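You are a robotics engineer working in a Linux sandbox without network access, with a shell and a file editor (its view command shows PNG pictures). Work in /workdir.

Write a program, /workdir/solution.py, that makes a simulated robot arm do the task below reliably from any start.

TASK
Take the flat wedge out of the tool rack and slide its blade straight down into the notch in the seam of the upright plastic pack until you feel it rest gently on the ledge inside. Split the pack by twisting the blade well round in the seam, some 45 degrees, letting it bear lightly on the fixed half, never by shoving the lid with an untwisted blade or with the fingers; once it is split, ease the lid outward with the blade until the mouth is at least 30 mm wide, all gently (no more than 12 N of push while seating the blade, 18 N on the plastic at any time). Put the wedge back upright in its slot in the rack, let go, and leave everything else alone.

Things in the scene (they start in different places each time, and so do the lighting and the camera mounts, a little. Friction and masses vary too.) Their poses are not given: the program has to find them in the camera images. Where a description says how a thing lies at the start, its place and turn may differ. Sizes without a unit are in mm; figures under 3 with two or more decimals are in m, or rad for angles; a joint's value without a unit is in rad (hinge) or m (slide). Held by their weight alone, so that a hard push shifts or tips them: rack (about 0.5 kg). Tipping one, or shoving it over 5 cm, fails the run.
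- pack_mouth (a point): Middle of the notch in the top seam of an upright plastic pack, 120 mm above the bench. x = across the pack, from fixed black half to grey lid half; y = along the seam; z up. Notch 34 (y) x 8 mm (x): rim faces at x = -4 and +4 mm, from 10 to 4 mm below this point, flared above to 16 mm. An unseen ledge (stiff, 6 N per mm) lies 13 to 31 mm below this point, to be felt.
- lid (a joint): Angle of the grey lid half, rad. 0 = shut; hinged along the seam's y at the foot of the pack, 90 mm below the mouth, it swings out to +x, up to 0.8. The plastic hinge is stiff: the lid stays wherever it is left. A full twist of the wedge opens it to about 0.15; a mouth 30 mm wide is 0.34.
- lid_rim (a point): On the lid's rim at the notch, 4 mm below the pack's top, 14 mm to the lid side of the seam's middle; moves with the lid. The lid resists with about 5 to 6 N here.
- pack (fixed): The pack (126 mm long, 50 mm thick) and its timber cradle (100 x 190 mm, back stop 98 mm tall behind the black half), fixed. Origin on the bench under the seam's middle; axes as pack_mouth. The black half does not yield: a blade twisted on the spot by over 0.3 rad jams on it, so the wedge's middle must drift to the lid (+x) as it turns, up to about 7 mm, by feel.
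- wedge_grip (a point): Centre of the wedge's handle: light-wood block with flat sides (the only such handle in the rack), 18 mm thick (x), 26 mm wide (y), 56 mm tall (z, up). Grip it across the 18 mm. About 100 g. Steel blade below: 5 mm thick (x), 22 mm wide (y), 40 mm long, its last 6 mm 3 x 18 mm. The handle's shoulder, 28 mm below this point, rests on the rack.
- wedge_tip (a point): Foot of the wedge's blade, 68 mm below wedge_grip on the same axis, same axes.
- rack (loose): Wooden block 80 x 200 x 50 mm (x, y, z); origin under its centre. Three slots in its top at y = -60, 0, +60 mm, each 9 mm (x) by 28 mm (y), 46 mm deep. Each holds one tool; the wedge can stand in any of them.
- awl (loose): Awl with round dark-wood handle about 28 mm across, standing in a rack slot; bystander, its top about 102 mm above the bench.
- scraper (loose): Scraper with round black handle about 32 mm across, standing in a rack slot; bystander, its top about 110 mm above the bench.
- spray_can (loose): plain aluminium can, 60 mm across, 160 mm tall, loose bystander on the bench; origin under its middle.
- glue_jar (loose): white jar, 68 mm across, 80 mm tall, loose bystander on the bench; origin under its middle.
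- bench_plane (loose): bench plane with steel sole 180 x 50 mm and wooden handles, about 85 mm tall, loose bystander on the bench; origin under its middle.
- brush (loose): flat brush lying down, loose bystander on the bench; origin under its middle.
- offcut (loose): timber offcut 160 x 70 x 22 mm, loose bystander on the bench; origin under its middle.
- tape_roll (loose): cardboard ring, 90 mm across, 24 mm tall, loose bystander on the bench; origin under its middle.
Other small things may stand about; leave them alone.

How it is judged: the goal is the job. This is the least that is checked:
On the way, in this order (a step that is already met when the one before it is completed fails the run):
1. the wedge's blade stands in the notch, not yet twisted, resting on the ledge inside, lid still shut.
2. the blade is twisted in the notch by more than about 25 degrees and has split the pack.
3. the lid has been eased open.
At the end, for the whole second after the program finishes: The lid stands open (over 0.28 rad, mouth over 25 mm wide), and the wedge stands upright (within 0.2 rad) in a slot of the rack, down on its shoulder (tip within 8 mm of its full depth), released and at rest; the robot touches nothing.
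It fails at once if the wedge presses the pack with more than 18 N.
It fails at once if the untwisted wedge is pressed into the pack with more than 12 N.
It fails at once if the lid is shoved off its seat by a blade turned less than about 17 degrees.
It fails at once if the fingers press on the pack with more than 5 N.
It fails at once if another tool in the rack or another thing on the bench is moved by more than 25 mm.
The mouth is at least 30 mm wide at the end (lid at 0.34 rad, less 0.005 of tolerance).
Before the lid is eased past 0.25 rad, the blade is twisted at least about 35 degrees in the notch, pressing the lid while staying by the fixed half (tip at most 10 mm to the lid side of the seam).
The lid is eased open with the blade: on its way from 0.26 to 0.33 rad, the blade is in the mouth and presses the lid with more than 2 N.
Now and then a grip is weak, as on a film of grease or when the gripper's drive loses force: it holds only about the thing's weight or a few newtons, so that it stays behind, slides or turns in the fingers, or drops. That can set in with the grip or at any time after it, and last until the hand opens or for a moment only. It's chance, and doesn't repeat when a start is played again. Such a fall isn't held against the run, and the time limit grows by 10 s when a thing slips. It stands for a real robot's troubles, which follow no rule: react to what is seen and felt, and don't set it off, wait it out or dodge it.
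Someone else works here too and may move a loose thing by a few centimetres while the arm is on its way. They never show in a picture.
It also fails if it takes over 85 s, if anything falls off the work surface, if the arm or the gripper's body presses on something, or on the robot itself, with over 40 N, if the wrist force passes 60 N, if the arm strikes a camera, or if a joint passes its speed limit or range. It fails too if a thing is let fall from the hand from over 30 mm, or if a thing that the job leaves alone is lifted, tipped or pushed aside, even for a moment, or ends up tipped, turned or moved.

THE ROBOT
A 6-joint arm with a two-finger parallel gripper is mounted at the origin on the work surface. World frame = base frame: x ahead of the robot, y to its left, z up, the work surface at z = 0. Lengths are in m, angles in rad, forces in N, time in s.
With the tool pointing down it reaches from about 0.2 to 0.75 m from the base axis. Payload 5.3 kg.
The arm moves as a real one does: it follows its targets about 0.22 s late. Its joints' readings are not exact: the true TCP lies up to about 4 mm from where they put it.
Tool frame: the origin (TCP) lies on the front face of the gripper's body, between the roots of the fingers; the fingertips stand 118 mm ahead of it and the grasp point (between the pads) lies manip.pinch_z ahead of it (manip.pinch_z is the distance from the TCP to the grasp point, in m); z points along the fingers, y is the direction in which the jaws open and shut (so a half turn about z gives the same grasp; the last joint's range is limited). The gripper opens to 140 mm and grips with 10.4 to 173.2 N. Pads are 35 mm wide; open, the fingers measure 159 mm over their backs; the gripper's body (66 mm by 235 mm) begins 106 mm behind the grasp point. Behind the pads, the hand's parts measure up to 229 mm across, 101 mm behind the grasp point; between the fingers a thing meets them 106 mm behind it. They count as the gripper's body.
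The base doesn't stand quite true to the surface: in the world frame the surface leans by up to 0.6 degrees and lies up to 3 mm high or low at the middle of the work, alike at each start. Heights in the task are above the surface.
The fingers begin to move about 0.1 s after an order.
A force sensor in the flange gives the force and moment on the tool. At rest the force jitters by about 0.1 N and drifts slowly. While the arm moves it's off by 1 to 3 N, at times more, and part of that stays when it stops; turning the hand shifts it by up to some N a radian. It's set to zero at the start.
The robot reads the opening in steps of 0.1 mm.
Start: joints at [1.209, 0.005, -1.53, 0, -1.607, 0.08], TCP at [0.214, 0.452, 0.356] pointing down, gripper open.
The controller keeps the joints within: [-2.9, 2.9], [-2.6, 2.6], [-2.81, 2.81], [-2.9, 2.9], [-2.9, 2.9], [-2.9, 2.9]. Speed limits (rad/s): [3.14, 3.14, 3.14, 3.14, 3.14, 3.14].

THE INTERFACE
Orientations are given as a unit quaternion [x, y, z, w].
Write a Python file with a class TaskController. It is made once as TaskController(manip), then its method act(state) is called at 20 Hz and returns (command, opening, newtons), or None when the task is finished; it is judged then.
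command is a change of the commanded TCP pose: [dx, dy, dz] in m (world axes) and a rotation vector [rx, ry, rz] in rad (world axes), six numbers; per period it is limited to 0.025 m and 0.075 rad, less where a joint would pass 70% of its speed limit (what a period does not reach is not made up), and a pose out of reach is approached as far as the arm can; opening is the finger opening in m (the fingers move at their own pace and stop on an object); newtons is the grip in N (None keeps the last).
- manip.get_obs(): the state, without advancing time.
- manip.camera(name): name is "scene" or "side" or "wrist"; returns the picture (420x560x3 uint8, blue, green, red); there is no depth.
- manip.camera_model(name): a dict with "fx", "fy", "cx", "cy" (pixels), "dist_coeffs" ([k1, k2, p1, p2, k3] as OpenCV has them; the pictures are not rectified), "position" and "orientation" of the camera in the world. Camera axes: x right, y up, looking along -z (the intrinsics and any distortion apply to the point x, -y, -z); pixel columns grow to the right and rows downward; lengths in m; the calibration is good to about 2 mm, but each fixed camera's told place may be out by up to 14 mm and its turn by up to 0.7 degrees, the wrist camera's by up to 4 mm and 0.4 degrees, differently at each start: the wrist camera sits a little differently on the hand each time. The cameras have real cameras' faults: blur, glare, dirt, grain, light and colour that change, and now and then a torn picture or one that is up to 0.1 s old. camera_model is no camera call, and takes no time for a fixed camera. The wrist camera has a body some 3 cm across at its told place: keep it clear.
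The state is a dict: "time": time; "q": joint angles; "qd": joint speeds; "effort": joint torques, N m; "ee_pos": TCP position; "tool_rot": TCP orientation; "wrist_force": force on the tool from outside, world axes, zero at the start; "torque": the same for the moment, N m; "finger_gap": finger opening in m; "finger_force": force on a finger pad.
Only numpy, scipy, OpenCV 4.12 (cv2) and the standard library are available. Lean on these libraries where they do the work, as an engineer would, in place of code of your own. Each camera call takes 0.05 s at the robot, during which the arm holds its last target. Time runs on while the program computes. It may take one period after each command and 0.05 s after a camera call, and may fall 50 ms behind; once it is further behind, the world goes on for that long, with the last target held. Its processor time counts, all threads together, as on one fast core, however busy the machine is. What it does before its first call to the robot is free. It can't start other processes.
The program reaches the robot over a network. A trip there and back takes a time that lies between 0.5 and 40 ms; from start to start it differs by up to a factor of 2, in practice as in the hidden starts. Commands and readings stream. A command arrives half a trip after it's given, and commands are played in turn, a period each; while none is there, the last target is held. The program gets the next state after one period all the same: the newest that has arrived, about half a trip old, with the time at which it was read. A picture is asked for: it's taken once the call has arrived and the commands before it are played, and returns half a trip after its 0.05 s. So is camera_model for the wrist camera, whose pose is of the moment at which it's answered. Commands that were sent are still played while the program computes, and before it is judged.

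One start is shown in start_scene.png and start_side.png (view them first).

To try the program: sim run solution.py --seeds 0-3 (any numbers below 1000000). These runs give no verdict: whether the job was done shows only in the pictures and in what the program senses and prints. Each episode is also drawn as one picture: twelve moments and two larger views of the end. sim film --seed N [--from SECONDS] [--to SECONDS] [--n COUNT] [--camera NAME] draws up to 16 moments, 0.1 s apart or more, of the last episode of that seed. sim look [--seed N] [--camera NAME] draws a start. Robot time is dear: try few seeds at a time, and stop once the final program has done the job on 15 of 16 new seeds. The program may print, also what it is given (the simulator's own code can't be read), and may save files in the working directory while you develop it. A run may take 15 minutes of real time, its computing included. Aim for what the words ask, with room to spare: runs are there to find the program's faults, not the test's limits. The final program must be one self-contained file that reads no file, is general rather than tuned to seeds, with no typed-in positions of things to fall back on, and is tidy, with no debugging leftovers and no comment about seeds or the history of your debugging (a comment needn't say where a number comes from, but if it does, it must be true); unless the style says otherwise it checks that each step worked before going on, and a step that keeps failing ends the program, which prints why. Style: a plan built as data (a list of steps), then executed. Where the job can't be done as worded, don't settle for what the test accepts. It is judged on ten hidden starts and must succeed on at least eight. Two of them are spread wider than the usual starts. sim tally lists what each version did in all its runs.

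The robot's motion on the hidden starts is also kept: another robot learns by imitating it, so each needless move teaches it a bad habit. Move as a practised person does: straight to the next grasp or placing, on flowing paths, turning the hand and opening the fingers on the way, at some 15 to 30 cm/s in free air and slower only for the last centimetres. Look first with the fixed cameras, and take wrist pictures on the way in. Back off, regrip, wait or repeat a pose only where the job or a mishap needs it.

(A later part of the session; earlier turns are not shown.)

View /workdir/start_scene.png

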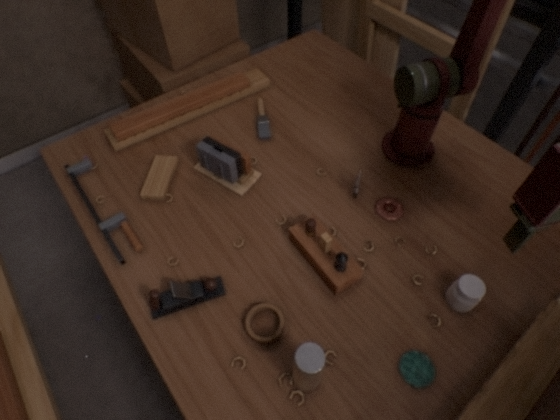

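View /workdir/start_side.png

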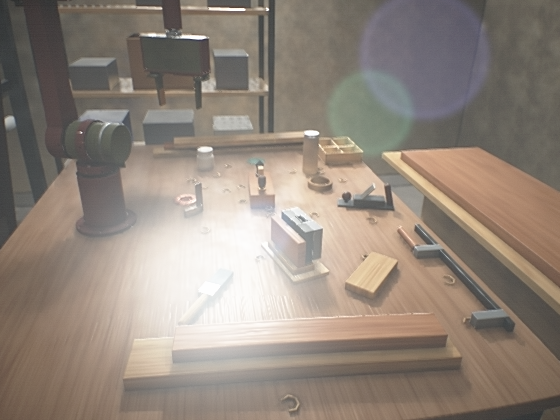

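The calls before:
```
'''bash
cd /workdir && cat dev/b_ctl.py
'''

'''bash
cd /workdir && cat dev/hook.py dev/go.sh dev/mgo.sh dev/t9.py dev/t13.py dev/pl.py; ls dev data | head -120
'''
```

```text


# ---------------------------------------------------------------- the arm

CRUISE, TURN_RATE = 0.28, 1.1    # in free air
RAMP = 0.7                       # time spent speeding up and slowing down in a long stroke
BLADE_LEVER = 0.31               # from the force sensor down to where the blade is touched
ARM_LAG = 0.22
GRIP_FORCE = 70.0
OPENING = 0.05
NO_SLIP = np.zeros(2)


def wrap(angle):
    return (angle + np.pi) % (2 * np.pi) - np.pi


def wait(seconds):
    for _ in range(round(seconds / PERIOD)):
        yield


def hand_bodies(gap):
    """Convex pieces of the hand, in the tool frame, as far as they block the wrist camera."""
    g = gap / 2 / MM
    bodies = [block(-40, 18, -70, 70, 0, 29), block(-40, 33, -70, 70, -20, 0)]
    for side in (-1, 1):
        bodies += [block(-18, 18, side * g, side * (g + 10), 20, 118),
                   block(-18, 18, side * g, side * (g + 15), 20, 70)]
    return bodies


HELD_WEDGE = [block(-13, 13, -9, 9, 78, 135), block(-11, 11, -2.5, 2.5, 135, 175)]


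class Arm:
    """Moves the hand by smooth strokes that may overlap, and reads its senses.

    The target is the pose of the middle of the wedge's handle (the grasp point of the empty
    hand), followed by the hold that the hand makes up for so as to keep the wedge upright.
    """

    def __init__(self, manip, state):
        self.manip = manip
        self.states = deque([state], maxlen=8)
        self.hold = NO_SLIP
        self.sent = np.array(state["ee_pos"]), Rotation.from_quat(state["tool_rot"])
        self.target = np.r_[self.pose, self.hold]
        self.strokes = []
        self.opening = state["finger_gap"]
        self.zero = np.zeros(6)
        self.lens = self.mount = None

    # -- where it is

    @property
    def state(self):
        return self.states[-1]

    @property
    def axes(self):
        return Rotation.from_quat(self.state["tool_rot"]).as_matrix()

    def in_hand(self, drop, hold):
        """The point of the wedge's axis so far below the middle of its handle, in the tool frame."""
        return held(np.array([0, 0, self.manip.pinch_z + drop]), hold)

    @property
    def pose(self):
        axes = self.axes
        return np.r_[self.state["ee_pos"] + axes @ self.in_hand(0, self.hold), np.arctan2(axes[1, 1], axes[0, 1])]

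    @property
    def tip(self):
        return self.state["ee_pos"] + self.axes @ self.in_hand(TIP_DROP, self.hold)

    @property
    def goal(self):
        """Where the target will be once the strokes have run out."""
        return self.target + sum(stroke.sum(0) for stroke in self.strokes)

    # -- motion

    def stroke(self, seconds, move=(0, 0, 0), turn=0.0, hold=NO_SLIP, delay=0.0):
        count = max(1, round(seconds / PERIOD))
        phase = (np.arange(count) + 0.5) / count
        ramp = np.clip(np.minimum(phase, 1 - phase) * max(2, seconds / RAMP), 0, 1)
        speed = np.r_[np.zeros(round(delay / PERIOD)), np.sin(np.pi / 2 * ramp) ** 2]
        self.strokes.append(np.outer(speed / speed.sum(), np.r_[move, turn, hold]))

    def head_for(self, pose):
        """Start a level stroke to the pose; returns its duration."""
        move, turn = pose[:2] - self.goal[:2], self.turn_to(pose)
        cruise = max(np.linalg.norm(move) / CRUISE, abs(turn) / TURN_RATE)
        seconds = cruise + min(RAMP, 0.3 + cruise)
        self.stroke(seconds, (*move, 0), turn)
        return seconds

    def turn_to(self, pose):
        """The least turn that lines the jaws up with the pose and keeps the last joint in range."""
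        yaw, now = self.goal[3], self.pose
        swing = np.arctan2(pose[1], pose[0]) - np.arctan2(now[1], now[0])
        last_joint = self.state["q"][5] + swing - wrap(yaw - now[3])
        turns = wrap(pose[3] - yaw) + np.pi * np.arange(-2, 3)
        return min(turns[np.abs(last_joint - turns) < 2.8], key=abs)

    def to_height(self, height, seconds):
        self.stroke(seconds, (0, 0, height - self.goal[2]))

    def take_hold(self, hold, seconds=0.6):
        """Accept a new hold, and move the hand so that the wedge comes upright at the target."""
        self.hold = hold
        self.stroke(seconds, hold=hold - self.goal[4:])

    def stand_upright(self):
        """Make up for the hold while the blade's foot stays where it is; returns the duration."""
        change = self.hold - self.goal[4:]
        seconds = 0.3 + 3 * abs(change[1])
        self.stroke(seconds, self.tip + [0, 0, TIP_DROP] - self.goal[:3], hold=change)
        return seconds

    def run_out(self):
        while self.strokes:
            yield

    def halt(self):
        """Drop the strokes and take back the part of the descent or rise that the arm still lags."""
        self.strokes = []
        self.target[2] = (self.state["ee_pos"] + self.axes @ self.in_hand(0, self.target[4:]))[2]

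    def command(self):
        self.target = self.target + sum(stroke[0] for stroke in self.strokes)
        self.strokes = [stroke[1:] for stroke in self.strokes if len(stroke) > 1]
        rotation = Rotation.from_euler("yxz", [-self.target[5], np.pi, self.target[3] + np.pi / 2])
        move = self.target[:3] - rotation.apply(self.in_hand(0, self.target[4:])) - self.sent[0]
        turn = (rotation * self.sent[1].inv()).as_rotvec()
        change = np.r_[move, turn] / max(1, np.linalg.norm(move) / 0.022, np.linalg.norm(turn) / 0.07)
        self.sent = self.sent[0] + change[:3], Rotation.from_rotvec(change[3:]) * self.sent[1]
        return change, self.opening, GRIP_FORCE

    # -- feel

    def wrench(self, count):
        recent = list(self.states)[-count:]
        return np.mean([np.r_[s["wrist_force"], s["torque"]] for s in recent], axis=0) - self.zero

    def tare(self):
        self.zero = self.zero + self.wrench(6)

    def push_up(self, count=2):
        return self.wrench(count)[2]

    def push_aside(self, count=1):
        """The level force on the blade, from the moment, which drifts far less than the force."""
        wrench = self.wrench(count)
        moment = wrench[3:] - np.cross(self.tip - self.state["ee_pos"] + 0.15 * self.axes[:, 2], [0, 0, wrench[2]])
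        return np.array([-moment[1], moment[0], 0]) / BLADE_LEVER

    def grips_firmly(self):
        return abs(self.state["finger_gap"] - HANDLE_THICKNESS) < 0.0012 and self.state["finger_force"] > GRIP_FORCE / 2

    # -- sight

    def still_view(self, name, count):
        """The mean of a few pictures, for less grain."""
        image = np.mean([self.manip.camera(name) for _ in range(count)], axis=0).astype(np.uint8)
        return View.as_told(image, self.manip.camera_model(name))

    def wrist_view(self):
        """A wrist picture, placed where the hand was when it was taken."""
        image = self.manip.camera("wrist")
        self.states.append(self.manip.get_obs())
        ages = np.array([self.state["time"] - s["time"] for s in self.states])
        weights = [np.interp(PICTURE_AGE, ages[::-1], unit[::-1]) for unit in np.eye(len(ages))]
        position = np.average([s["ee_pos"] for s in self.states], axis=0, weights=weights)
        axes = Rotation.from_quat([s["tool_rot"] for s in self.states]).mean(weights).as_matrix()
        view = View(image, self.lens, position + axes @ self.mount[0], axes @ self.mount[1])
        bodies = hand_bodies(self.state["finger_gap"])
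        if self.opening < HANDLE_THICKNESS:
            bodies += [held(body, self.hold) for body in HELD_WEDGE]
        for body in bodies:
            view.hide(body @ axes.T + position)
        return view

    def from_tool(self, view):
        """The same wrist picture, placed in the tool frame."""
        return View(view.image, self.lens, *self.mount)


# ---------------------------------------------------------------- the job

CARRY_Z = 0.175 + TIP_DROP           # height of the handle when the blade clears all things on the bench
OVER_MOUTH = MOUTH_Z + TIP_DROP      # height of the handle when the blade's foot is at the mouth
BLADE_LENGTH = 0.040
RIM = 0.004                          # from the seam to either rim face
OFF_LEDGE = 0.018                    # this far from the fixed half, a half-twisted blade clears the ledge
LID_ARM = 0.088                      # travel of the lid's rim per radian, with the give of blade and fingers
TWIST, TWIST_RATE = 0.84, 0.2
PUSH_SPEED = 0.014
NET_PUSH = -2.5                      # of the lid (about -5.5 N) and the fixed half (about 3 N) together
LID_SPLIT, LID_LEAST, LID_GOAL = 0.07, 0.37, 0.43


def half_width(twist):
    """Half of the room that the twisted blade takes up across the seam."""
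    return 0.011 * np.sin(twist) + 0.0025 * np.cos(twist)


class StepFailed(Exception):
    """A step's check did not hold."""


class Slipped(StepFailed):
    """The wedge has moved between the fingers."""


class Lost(StepFailed):
    """The fingers have closed on nothing."""


def require(condition, reason, failure=StepFailed):
    if not condition:
        raise failure(reason)


class Job:
    """What is known of the scene, and the actions that the plan is made of."""

    def __init__(self, arm):
        self.arm = arm
        self.pack = self.rack = self.slot = None   # poses; the slot is the wedge's
        self.order = None                          # the tools in the rack, from -y to +y
        self.levels = [0.0]                        # each wrist sighting's height of the bench
        self.tracker = None                        # set while the wedge is held
        self.grip_doubted = False
        self.racked_height = None                  # of the handle, as gripped in the rack
        self.ledge = None                          # height of the blade's foot on the ledge
        self.face = -RIM                           # x of the fixed half's rim face, as felt
        self.lid = 0.0
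        self.slot_nudges = itertools.cycle(np.array([0, 3, -3]) * MM)

    # -- looking and feeling

    @property
    def across(self):
        return rot_z(self.pack[3])[:, 0]

    @property
    def blade(self):
        """The blade's foot in the pack's axes, from the mouth."""
        return unplace(self.arm.tip, self.pack) - [0, 0, MOUTH_Z]

    @property
    def from_face(self):
        """How far the blade's middle is from the fixed half's rim face."""
        return self.blade[0] - self.face

    def twist_of(self, yaw):
        return wrap(2 * (yaw - self.pack[3])) / 2

    def watch(self):
        """The check that runs in every period."""
        if self.tracker and self.arm.state["finger_gap"] < HANDLE_THICKNESS / 2:
            self.tracker = None
            raise Lost("the wedge has left the fingers")

    def slipped(self, view):
        """Whether the picture shows that the wedge has slipped; if so the arm learns the new hold."""
        last = self.arm.hold
        self.arm.hold = self.tracker.measure(self.arm.from_tool(view), last)
        moved = not np.array_equal(self.arm.hold, last)
        self.grip_doubted |= moved
        return moved

    def look(self):
        """A wrist picture in free air; makes up for any slip of the wedge that it shows."""
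        view = self.arm.wrist_view()
        if self.tracker and self.slipped(view):
            self.arm.take_hold(self.arm.hold)
        return view

    def levelled(self, pose):
        """The pose at the bench's height as all sightings together give it."""
        return np.r_[pose[:2], np.median(self.levels), pose[3]]

    def sight_rack(self, view):
        """The pose of the wedge, or of its empty slot while the wedge is held; None if not seen."""
        chart = Chart(view, self.rack[:2], (0.22, 0.22), 0.004)
        turns = np.linspace(-0.32, 0.32, 9)

        def expected(order):
            return emptied(order) if self.tracker else order

        def guesses():
            yield self.order, match_near(chart, rack_shape(expected(self.order)), self.rack, 0.065, turns)[1]
            yield self.order, self.rack
            if self.tracker:
                slot_alone = [[RACK_CONTENTS["empty"](SLOT_Y[self.order.index("wedge")])]]
                pose = chart.match(slot_alone, self.rack, 0.065)[1]
                yield from ((self.order, pivoted(pose, slot_offset(self.order), turn)) for turn in turns[::2])
            else:
                matches = [(*match_near(chart, rack_shape(o), self.rack, 0.09, turns), o) for o in TOOL_ORDERS]
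                _, pose, order = max(matches, key=lambda match: match[0])
                yield order, pose

        def holds_wedge(order, pose):
            full, empty = (chart.match(rack_shape(o), pose, 0.004)[0] for o in (order, emptied(order)))
            return full > max(empty, 0.25)

        for order, guess in guesses():
            rack, slot, outline, own = fit_rack(view, guess, expected(order))
            if outline > 0.6 and own > 0.35 and outline + own > 1.25 and (self.tracker or holds_wedge(order, rack)):
                self.levels.append(rack[2])
                self.order, self.rack, self.slot = order, self.levelled(rack), self.levelled(slot)
                return self.slot
        return None

    def sight_pack(self, view):
        """The pose of the pack, or None. Once split it is known, and no longer looks like its model."""
        if self.ledge is None:
            chart = Chart(view, self.pack[:2], (0.2, 0.2), 0.004)
            pack, agreement = fit_pack(view, match_near(chart, PACK_SHAPE, self.pack, 0.05, (-0.1, 0, 0.1))[1])
            if agreement < 0.6:
                return None
            self.levels.append(pack[2])
            self.pack = self.levelled(pack)
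        return self.pack

    def sight_lid(self):
        for _ in range(3):
            angle, agreement = fit_lid(self.arm.wrist_view(), self.pack)
            if agreement > 0.45:
                self.lid = angle
                return
        raise StepFailed("the lid is not seen")

    def find(self, sight, name):
        for _ in range(4):
            pose = sight(self.look())
            if pose is not None:
                return pose
            yield from wait(0.15)
        raise StepFailed(f"{name} is not seen from the wrist")

    def fly_in(self, pose, sight, name, high, low):
        """Fly to a thing and come down over it, steering by pictures at the heights `high` and `low`."""
        arm = self.arm
        seconds = arm.head_for(pose)
        yield from wait(seconds - 1.4)
        seconds = min(seconds, 1.4)
        arm.to_height(high, seconds + 0.3)
        yield from wait(seconds - 0.1)
        for look in range(4):
            pose = yield from self.find(sight, name)
            miss = np.linalg.norm(pose[:2] - arm.goal[:2])
            seconds = arm.head_for(pose)
            if look > 0 and miss < 0.009:
                yield from wait(0.7 if np.abs(arm.target[4:] - arm.hold).max() > MM else 0.3 if miss > 0.003 else 0)
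                return
            if miss > 0.02:
                yield from wait(seconds / 2)
                seconds /= 2
            arm.to_height(low + pose[2], seconds + 0.5)
< truncated lines 364-393 >
... itertools.chain(arm.run_out(), wait(0.15)):
            require(arm.push_up() < 8, "the fingers met something on the way down")
            yield

    def close_fingers(self):
        arm = self.arm
        arm.opening = 0.0
        yield from wait(0.3)
        for _ in wait(0.5):
            if arm.grips_firmly():
                return
            yield
        raise Slipped("the fingers have no firm grip on the handle")

    def grip_wedge(self):
        arm = self.arm
        yield from self.close_fingers()
        self.tracker = HoldTracker(arm.from_tool(arm.wrist_view()), arm.manip.pinch_z)
        self.grip_doubted = False

    def grip_in_rack(self):
        yield from self.grip_wedge()
        self.racked_height = self.arm.pose[2]

    def draw_wedge(self):
        arm = self.arm
        arm.to_height(CARRY_Z, 1.4)
        for _ in wait(0.7):
            if arm.pose[2] > self.racked_height + 0.003:
                break
            yield
        require(not self.slipped(arm.wrist_view()) and arm.grips_firmly(), "the wedge lags behind the fingers", Slipped)
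        while arm.target[2] < CARRY_Z - 0.03:
            yield

    # -- opening the pack

    def carry_to_notch(self):
        yield from self.fly_in(self.pack, self.sight_pack, "the pack", OVER_MOUTH + 0.04, OVER_MOUTH + 0.014)

    def lower_to_mouth(self):
        arm = self.arm
        arm.tare()
        arm.to_height(self.pack[2] + OVER_MOUTH - 0.004, 0.9)
        for _ in wait(0.5):
            require(arm.push_up() < 5, "the blade met something above the notch")
            yield
        arm.tare()

    def seat_blade(self):
        """Lower the blade, giving way sideways, until it rests on the ledge."""
        arm = self.arm
        lowest = self.pack[2] + MOUTH_Z - 0.037 if self.ledge is None else self.ledge - 0.006
        for _ in wait(14):
            aside = arm.push_aside() @ self.across
            if arm.push_up() > 2.0:
                arm.halt()
                arm.target[2] += 0.0008
                yield from wait(0.25)
                push, aside = arm.push_up(3), arm.push_aside(3) @ self.across
                if abs(aside) > max(1.8, 0.55 * push):      # on the flare, not on the ledge
                    arm.stroke(0.3, np.sign(aside) * 0.001 * self.across)
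                    yield from wait(0.7)
                elif push > 1.5:
                    break
            elif abs(aside) > 1.0:
                arm.target[:3] += 0.0008 * aside * self.across * PERIOD
            if arm.tip[2] < lowest:
                arm.halt()
                yield from wait(0.2)
                break
            arm.target[2] -= 0.0045 * PERIOD
            yield
        slipped = self.slipped(arm.wrist_view())
        require(self.blade[2] < -0.008, "the blade stopped short of the ledge")
        require(slipped or arm.push_up(3) > 1.2, "no ledge was felt")
        self.ledge = arm.tip[2]
        require(arm.grips_firmly() and not self.grip_doubted, "the grip is not to be trusted", Slipped)

    def lift_off_ledge(self):
        """Take the weight off the ledge. This also brings the joints round against their friction."""
        arm = self.arm
        rest = arm.pose[2]
        for _ in wait(3):
            if arm.tip[2] > self.ledge + 0.0003 and arm.push_up() < 3:
                arm.target[2] = rest + 0.0015
                return
            arm.target[2] += 0.003 * PERIOD
            yield
        raise StepFailed("the blade does not come off the ledge")

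    def twist_blade(self):
        """Turn the blade, and let it drift to the lid just so fast that it bears lightly on the fixed half.

        Both motions only ever go forward, as a reversal would be lost in the joints' friction.
        """
        arm = self.arm
        straight, sense = arm.target[3], np.sign(arm.state["q"][5])
        twist = 0.0
        for _ in wait(12):
            spread = 2 * (half_width(twist) - RIM) - LID_ARM * self.lid
            excess = arm.push_aside() @ self.across - NET_PUSH * np.clip(spread / 0.0025, 0, 1)
            drift = (half_width(twist + TWIST_RATE * PERIOD) - max(half_width(twist), RIM - 0.0001)) / PERIOD
            drift = max(drift, 0) * np.clip(1 + excess / 3, 0, 1) + 0.0003 * max(excess, 0)
            rise = 1.2 * (self.ledge + 0.0015 - arm.tip[2]) + 0.001 * max(arm.push_up() - 2.5, 0)
            twist += TWIST_RATE * np.clip(1 - excess / 5, 0, 1) * PERIOD
            arm.target[:3] += (drift * self.across + [0, 0, rise]) * PERIOD
            arm.target[3] = straight + sense * (twist - 0.005 * max(excess, 0))
            require(arm.grips_firmly() and self.blade[0] < half_width(twist) + 0.0005,
                    "the blade does not follow the twist", Slipped)
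            if twist >= TWIST:
                break
            yield
        require(twist >= TWIST, "the twist is stuck")
        self.sight_lid()
        require(self.lid > LID_SPLIT, "the twist has not split the pack", Slipped)
        self.face = self.blade[0] - half_width(abs(self.twist_of(arm.pose[3])))

    def push_lid(self, to):
        """Move the blade outward until it is `to` from the fixed half, minding what it feels."""
        arm = self.arm
        start, slack = self.from_face, 0
        for period, _ in enumerate(wait(5)):
            if self.from_face > to - ARM_LAG * PUSH_SPEED:
                return
            push = arm.push_aside()
            require(np.linalg.norm(push) < 11 and arm.push_up() < 7, "the lid resists too much")
            at_lid = 2 * RIM + LID_ARM * self.lid - half_width(abs(self.twist_of(arm.pose[3])))
            edgewise = abs(push @ rot_z(arm.pose[3])[:, 1])
            slack = slack + 1 if self.from_face > max(start, at_lid) + 0.003 and edgewise < 1.0 else 0
            require(slack < 4 and arm.grips_firmly(), "the blade gives way instead of the lid", Slipped)
            arm.target[:3] += min(1, (period + 1) / 5) * PUSH_SPEED * self.across * PERIOD
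            yield
        raise StepFailed("the blade does not get on")

    def dip_blade(self):
        """Start the blade down to where it will still reach the lid's rim, which sinks as it swings."""
        arm = self.arm
        dip = min(0, -0.026 - self.blade[2])
        if self.blade[2] < -0.018:
            arm.stroke(1.7, (0, 0, dip), delay=0.6)
            return
        # This high up, the step in the blade would land on the lid's flare: let up on the lid first.
        yield from self.push_lid(OFF_LEDGE + 0.0005)
        back = self.face + OFF_LEDGE - unplace(arm.target[:3], self.pack)[0]
        arm.stroke(0.3, back * self.across, -0.33 * np.sign(self.twist_of(arm.goal[3])))
        for _ in wait(0.8):
            if not arm.strokes and arm.push_aside() @ self.across > -1.5:
                break
            yield
        arm.stroke(1.1, (0, 0, dip))
        self.sight_lid()
        for _ in wait(0.9):
            require(arm.push_up() < 5, "the blade cannot dip")
            yield

    def ease_lid(self):
        reach = 2 * RIM + LID_ARM * np.sin(LID_GOAL) - half_width(abs(self.twist_of(self.arm.goal[3])))
        for extra in (0, 0.005):
            yield from self.push_lid(reach + extra)
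            yield from wait(0.25)
            self.sight_lid()
            if self.lid > LID_LEAST:
                return
        raise Slipped("the lid has not followed the blade")

    def withdraw(self):
        """Come away from the lid and out of the mouth."""
        arm = self.arm
        arm.stroke(0.5, -0.009 * self.across)
        yield from wait(0.2)
        arm.to_height(CARRY_Z - 0.015, 1.0)
        for _ in wait(1.5):
            if self.blade[2] > 0.002:
                return
            yield
        raise StepFailed("the blade does not come out")

    # -- putting the wedge back

    def carry_to_slot(self):
        yield from self.fly_in(self.slot, self.sight_rack, "the slot", 0.135 + TIP_DROP, RACK_Z + 0.027 + TIP_DROP)
        self.arm.stroke(0.3, rot_z(self.slot[3])[:, 1] * next(self.slot_nudges))

    def insert_wedge(self):
        """Lower the wedge until its shoulder is felt on the rack."""
        arm = self.arm
        arm.tare()
        over_slot = self.racked_height + BLADE_LENGTH
        if arm.goal[2] > over_slot + 0.008:
            arm.to_height(over_slot + 0.008, 0.6)
            yield from wait(0.35)
        while (depth := over_slot - arm.pose[2]) < BLADE_LENGTH + 0.006 and arm.push_up() < 4:
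            arm.target[2] -= np.interp(depth, (0.003, 0.008, 0.018, 0.031), (0.02, 0.05, 0.05, 0.008)) * PERIOD
            yield
        arm.halt()
        fingers_touch = TIP_DROP - 0.012 + arm.hold[0]
        require(depth > min(BLADE_LENGTH, fingers_touch) - 0.012, "the blade does not go into the slot")

    def open_fingers(self):
        self.tracker = None
        self.arm.opening = OPENING
        yield from wait(0.25)

    def let_go(self):
        arm = self.arm
        yield from self.open_fingers()
        arm.to_height(0.16, 0.9)
        arm.take_hold(NO_SLIP, 0.9)
        yield from arm.run_out()

    def confirm_racked(self):
        yield from self.find(self.sight_rack, "the racked wedge")

    # -- mending

    def back_up(self):
        self.arm.to_height(CARRY_Z, 1.0)
        yield from self.arm.run_out()

    def clear_slot(self):
        self.arm.to_height(self.racked_height + BLADE_LENGTH + 0.04, 0.8)
        yield from self.arm.run_out()

    def reset_in_rack(self):
        """Open the hand round a slipping wedge, after setting it down if it has come up from its seat."""
        arm = self.arm
        if arm.pose[2] > self.racked_height + 0.008:
            yield from wait(arm.stand_upright() + ARM_LAG)
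            yield from self.insert_wedge()
        yield from self.open_fingers()
        yield from wait(0.2)
        arm.take_hold(NO_SLIP)
        arm.to_height(self.racked_height, 0.6)
        yield from wait(0.75)

    def return_to_ledge(self):
        """Untwist the blade and bring it back over the ledge, giving way to what it meets."""
        arm = self.arm
        if arm.tip[2] < self.ledge - 0.001:
            arm.to_height(self.ledge + TIP_DROP + 0.002, 0.6)
            yield from wait(0.6 + ARM_LAG)
        way = np.r_[self.pack[:2] - arm.target[:2], 0, -self.twist_of(arm.target[3])]
        left = 1.0
        for _ in wait(6):
            push = arm.push_aside()
            share_now = min(left, PERIOD / 1.5 * np.clip(2 - np.linalg.norm(push) / 4, 0, 1))
            arm.target[:4] += share_now * way
            arm.target[:3] += 0.001 * push * (np.linalg.norm(push) > 2) * PERIOD
            left -= share_now
            if left <= 0:
                break
            yield
        yield from wait(0.4)
        if self.slipped(arm.wrist_view()):
            yield from wait(arm.stand_upright())
            yield from wait(arm.head_for(self.pack) + ARM_LAG)
        self.sight_lid()

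    def doubt_grip(self):
        self.grip_doubted = True
        yield

    def regrip_on_ledge(self):
        """Stand the wedge upright on the ledge, where it is safe to let go, and grip it afresh."""
        arm = self.arm
        yield from wait(arm.stand_upright())
        yield from self.open_fingers()
        arm.take_hold(NO_SLIP)
        yield from wait(0.6 + ARM_LAG)
        yield from self.grip_wedge()


# ---------------------------------------------------------------- the plan

Step = namedtuple("Step", "name action remedies")   # remedies: kind of failure -> Remedy
Remedy = namedtuple("Remedy", "actions resume")     # what to do first, and the step to go on from

START_OVER = Remedy([Job.let_go], "reach for the wedge")
COME_IN_AGAIN = Remedy([Job.back_up], "carry it to the notch")
SEAT_AGAIN = {Slipped: Remedy([Job.return_to_ledge, Job.doubt_grip], "seat the blade"),
              StepFailed: Remedy([Job.return_to_ledge], "seat the blade")}
PLAN = [
    Step("calibrate the wrist camera", Job.calibrate, {StepFailed: Remedy([], "calibrate the wrist camera")}),
    Step("survey the bench", Job.survey, {StepFailed: Remedy([], "survey the bench")}),
    Step("reach for the wedge", Job.reach_wedge, {StepFailed: Remedy([Job.back_up], "reach for the wedge")}),
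    Step("grip it", Job.grip_in_rack, {Slipped: START_OVER, StepFailed: START_OVER, Lost: START_OVER}),
    Step("draw it from the rack", Job.draw_wedge, {Slipped: Remedy([Job.reset_in_rack], "grip it"), Lost: START_OVER}),
    Step("carry it to the notch", Job.carry_to_notch, {StepFailed: COME_IN_AGAIN, Lost: START_OVER}),
    Step("lower it to the mouth", Job.lower_to_mouth, {StepFailed: COME_IN_AGAIN}),
    Step("seat the blade", Job.seat_blade,
         {Slipped: Remedy([Job.regrip_on_ledge], "seat the blade"), StepFailed: COME_IN_AGAIN}),
    Step("lift off the ledge", Job.lift_off_ledge, SEAT_AGAIN),
    Step("twist the blade", Job.twist_blade, SEAT_AGAIN),
    Step("dip the blade", Job.dip_blade, SEAT_AGAIN),
    Step("ease the lid open", Job.ease_lid, SEAT_AGAIN),
    Step("withdraw the blade", Job.withdraw, {StepFailed: Remedy([], "withdraw the blade")}),
    Step("carry it to its slot", Job.carry_to_slot, {StepFailed: Remedy([Job.back_up], "carry it to its slot")}),
    Step("lower it into the slot", Job.insert_wedge,
         {StepFailed: Remedy([Job.clear_slot], "carry it to its slot"), Lost: Remedy([], "let go")}),
    Step("let go", Job.let_go, {}),
    Step("see that it stands in the rack", Job.confirm_racked, {}),
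]
TRIES = 4


def execute(plan, job):
    """Run the steps in turn, mending failures, until the plan is done or a step keeps failing."""
    names = [step.name for step in plan]
    failures = Counter()
    index, mending = 0, []
    while index < len(plan):
        step = plan[index]
        try:
            for action in (*mending, step.action):
                for _ in action(job):
                    yield
                    job.watch()
            index, mending = index + 1, []
        except StepFailed as failure:
            job.arm.halt()
            failures[step.name] += 1
            remedy = step.remedies.get(type(failure))
            if remedy is None or failures[step.name] >= TRIES:
                print(f"Stopped at '{step.name}': {failure}.")
                yield
                return
            print(f"At '{step.name}': {failure}; going on from '{remedy.resume}'.")
            index, mending = names.index(remedy.resume), remedy.actions
    print(f"Done: the lid stands at {job.lid:.2f} rad and the wedge is back in the rack.")


class TaskController:
    def __init__(self, manip):
        cv2.setNumThreads(1)
        self.manip = manip
        self.job = self.running = None

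    def act(self, state):
        if self.job is None:
            self.job = Job(Arm(self.manip, state))
            self.running = execute(PLAN, self.job)
        else:
            self.job.arm.states.append(state)
        try:
            next(self.running)
        except StopIteration:
            return None
        return self.job.arm.command()
```

```text

# ======== dev hook
import pickle as _pk, time as _tm, traceback as _tb, builtins as _b
np.set_printoptions(suppress=True, precision=4, linewidth=200)
_Base=TaskController; _PICS=[]; _CUR=[None]; _STEP=['']
def _now(): return _CUR[0].job.arm.state['time']
def print(*a): _b.print('%.1f'%_now(),*[round(float(x),3) if isinstance(x,(float,np.floating)) else x for x in a])
def _wrap(f):
    def g(job):
        _STEP[0]=f.__name__; yield from f(job)
        if f.__name__ in('seat_blade','twist_blade','dip_blade','ease_lid'): print(f.__name__,job.blade*1e3,job.lid,job.arm.push_up(3))
        if f.__name__=='insert_wedge': print('in',(job.arm.pose[2]-job.racked_height)*1e3,job.arm.push_aside())
    return g
PLAN=[s._replace(action=_wrap(s.action),remedies={k:r._replace(actions=[_wrap(a) for a in r.actions]) for k,r in s.remedies.items()}) for s in PLAN]
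_FITS=[]
def _spy(name):
    f=globals()[name]
    def g(*a):
        r=f(*a);_FITS.append((_now(),name,r));return r
    globals()[name]=g
for _n in('fit_rack','fit_pack','fit_lid','search_bench','calibrate_mount'):_spy(_n)
_ms=HoldTracker.measure
def _m(s,v,last):
    r=_ms(s,v,last)
    if r is not last: print('HOLD',r)
    return r
HoldTracker.measure=_m
_wv=Arm.wrist_view; _sv=Arm.still_view
def _keep(name,v,arm): _PICS.append((_STEP[0],name,v.image,v.lens,v.position,v.axes,v.hidden,arm.state)); return v
Arm.wrist_view=lambda s:_keep('wrist',_wv(s),s)
Arm.still_view=lambda s,n,c:_keep('still_'+n,_sv(s,n,c),s)
def _mishap(tc,r): return r
class TaskController(_Base):
    def __init__(s,m):
        _Base.__init__(s,m);s.log=[];_CUR[0]=s;s.name='/workdir/data/r_%d.pkl'%(_tm.time()*1000);_PICS.clear();_FITS.clear()
    def dump(s):
        j=s.job;_pk.dump((s.log,_PICS,j.arm.mount,dict(pack=j.pack,rack=j.rack,order=j.order,slot=j.slot,fits=[(t,n,tuple(r)) for t,n,r in _FITS])),open(s.name,'wb'))
    def act(s,st):
        try: r=_Base.act(s,st)
        except Exception: _tb.print_exc();r=None
        a=s.job.arm;s.log.append((st,a.target.copy(),_STEP[0],a.pose,a.tip,np.r_[a.push_aside()[:2],a.push_up(1)]))
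        if r is None:
            s.dump();print(s.name[-10:],' '.join(n[4]+'/'.join('%.1f'%x for x in r if np.ndim(x)==0) for t,n,r in _FITS if n[:3]=='fit'))
            return r
        return _mishap(s,r)
cd /workdir; cat dev/a_vision.py dev/b_ctl.py > solution.py; cat solution.py dev/hook.py $2 > dev/run.py; sim run dev/run.py --seeds $1
cd /workdir; (cat dev/mis.py; echo "TAG='$RANDOM'; SCN=$2") > dev/mis_run.py; bash dev/go.sh $1 dev/mis_run.py
from dbg import *
from a_vision import *
from pl import load
for a in sys.argv[1:]:
    L,pics,mount,info=load(a);tr=None;o=[]
    for p in pics:
        if p[0] in('survey','reach_wedge','let_go'):continue
        v=View(p[2],p[3],*mount)
        if p[0]=='grip_wedge': tr=HoldTracker(v,.1064);print(a,(tr.corners[0]-[.013,0,.1344])*1e3,end=' ');continue
        t=time.time();h=tr.measure(v,np.zeros(2));o.append('%.2f/%.1f'%tr.margin+('' if not h.any() else str(h)))
    print(*o,round(time.time()-t,3))
from dbg import *
import a_vision as S
from a_vision import *
from pl import load
last=spy(S);I=[]
for a in sys.argv[1:]:
    L,pics,mount,info=load(a)
    for p in pics:
        if p[0]!='carry_to_slot':continue
        v=View(*p[2:6]);v.hidden=p[6]
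        F=[x for x in info['fits'] if x[1]=='fit_rack' and abs(x[0]-p[7]['time'])<.01]
        print(a,round(p[7]['time'],1),[(x[2][1].round(4),round(x[2][2],2),round(x[2][3],2)) for x in F][:3],info['slot'])
        r=fit_rack(v,F[-1][2][0],emptied(info['order']));I.append(show(last,2,(175,60,335,340)))
tile(I,6)
from dbg import *
from plot import plot
from a_vision import *
def load(a):
    fs=sorted(glob.glob('data/r_*'));f=fs[int(a)] if a.startswith('-') else [f for f in fs if a in f][0]
    return pickle.load(open(f,'rb'))
if __name__=='__main__':
  Pn=[]
  for a in sys.argv[2:]:
    L,pics,mount,info=load(a)
    if sys.argv[1]!='all': L=[l for l in L if any(k in l[2] for k in sys.argv[1].split(','))]
    g=lambda k:np.array([l[0][k] for l in L]);t=g('time');Rz=rot_z(info['pack'][3])
    c=np.array([l[1] for l in L]);p=np.array([l[3] for l in L]);tip=np.array([l[4] for l in L]);F=np.array([l[5] for l in L])@Rz;u=lambda x:unplace(x[:,:3],info['pack'])*1e3
    Pn+=[(a+' F pack axes, Tz*100',t,np.c_[F,100*(g('torque')[:,2]-g('torque')[0,2])]),('x cmd,tip; y tip; z cmd, tip; twist/2 deg',t,np.c_[u(c)[:,0],u(tip)[:,:2],u(c)[:,2]-188,u(tip)[:,2]-120,np.abs(p[:,3]-info['pack'][3])*28.6])]
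    if len(sys.argv)==3: Pn+=[('gap',t,np.minimum(g('finger_gap')*1e3,22)),('ff',t,g('finger_force')),('speed',t[1:],np.linalg.norm(np.diff(p[:,:3],axis=0),axis=1)/np.diff(t))]
  plot(Pn,H=220)
data:
cand.pkl
e_1799217590152.pkl
gt.pkl
lock_22032_0
lock_22032_1
lock_22032_2
lock_22032_3
lock_3947_0
lock_3947_1
lock_3947_2
lock_3947_3
p0_1799216326271.pkl
p0_1799216326341.pkl
p0_1799216351777.pkl
p0_1799216352170.pkl
p0_1799216356348.pkl
p0_1799216357551.pkl
p0_1799216372418.pkl
p0_1799216373741.pkl
p0_1799216374760.pkl
p0_1799216376689.pkl
p0_1799216391956.pkl
p0_1799216393305.pkl
p0_1799216393439.pkl
p0_1799216395311.pkl
p0_1799217029557.pkl
p0_1799217029750.pkl
p0_1799217030461.pkl
p0_1799217030826.pkl
p0_1799217053326.pkl
p0_1799217053341.pkl
p0_1799217053616.pkl
p0_1799217054549.pkl
p0_1799217076078.pkl
p0_1799217076424.pkl
p0_1799217077574.pkl
p0_1799217078771.pkl
p0_1799217098921.pkl
p0_1799217099341.pkl
p0_1799217101557.pkl
p0_1799217103013.pkl
p1.pkl
r_1799217891196.pkl
r_1799217891565.pkl
r_1799217891650.pkl
r_1799218099458.pkl
r_1799218099459.pkl
r_1799218099565.pkl
r_1799218099718.pkl
r_1799218225327.pkl
r_1799218229030.pkl
r_1799218817391.pkl
r_1799218817397.pkl
r_1799218817400.pkl
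r_1799218817404.pkl
r_1799219048972.pkl
r_1799219049522.pkl
r_1799219049623.pkl
r_1799219049766.pkl
r_1799219397299.pkl
r_1799219397356.pkl
r_1799219397404.pkl
r_1799219397538.pkl
r_1799219587873.pkl
r_1799219588308.pkl
r_1799219588342.pkl
r_1799219588512.pkl
r_1799219705460.pkl
r_1799219707125.pkl
r_1799219741270.pkl
r_1799219800158.pkl
r_1799219824788.pkl
r_1799219832724.pkl
r_1799219859972.pkl
r_1799219932833.pkl
r_1799219957907.pkl
r_1799219959282.pkl
r_1799219980646.pkl
r_1799220055948.pkl

dev:
a_vision.py
b_ctl.py
b_exp.py
cam.py
dbg.py
exp.py
go.sh
hook.py
ih.py
kin.py
mgo.sh
mis.py
mis_run.py
ortho.py
ov.py
pl.py
plot.py
probe0.py
probe1.py
run.py
t1.py
t10.py
t11.py
t12.py
t13.py
t2.py
t3.py
t4.py
t5.py
t6.py
t7.py
t8.py
t9.py
tb.py
vis.py
```

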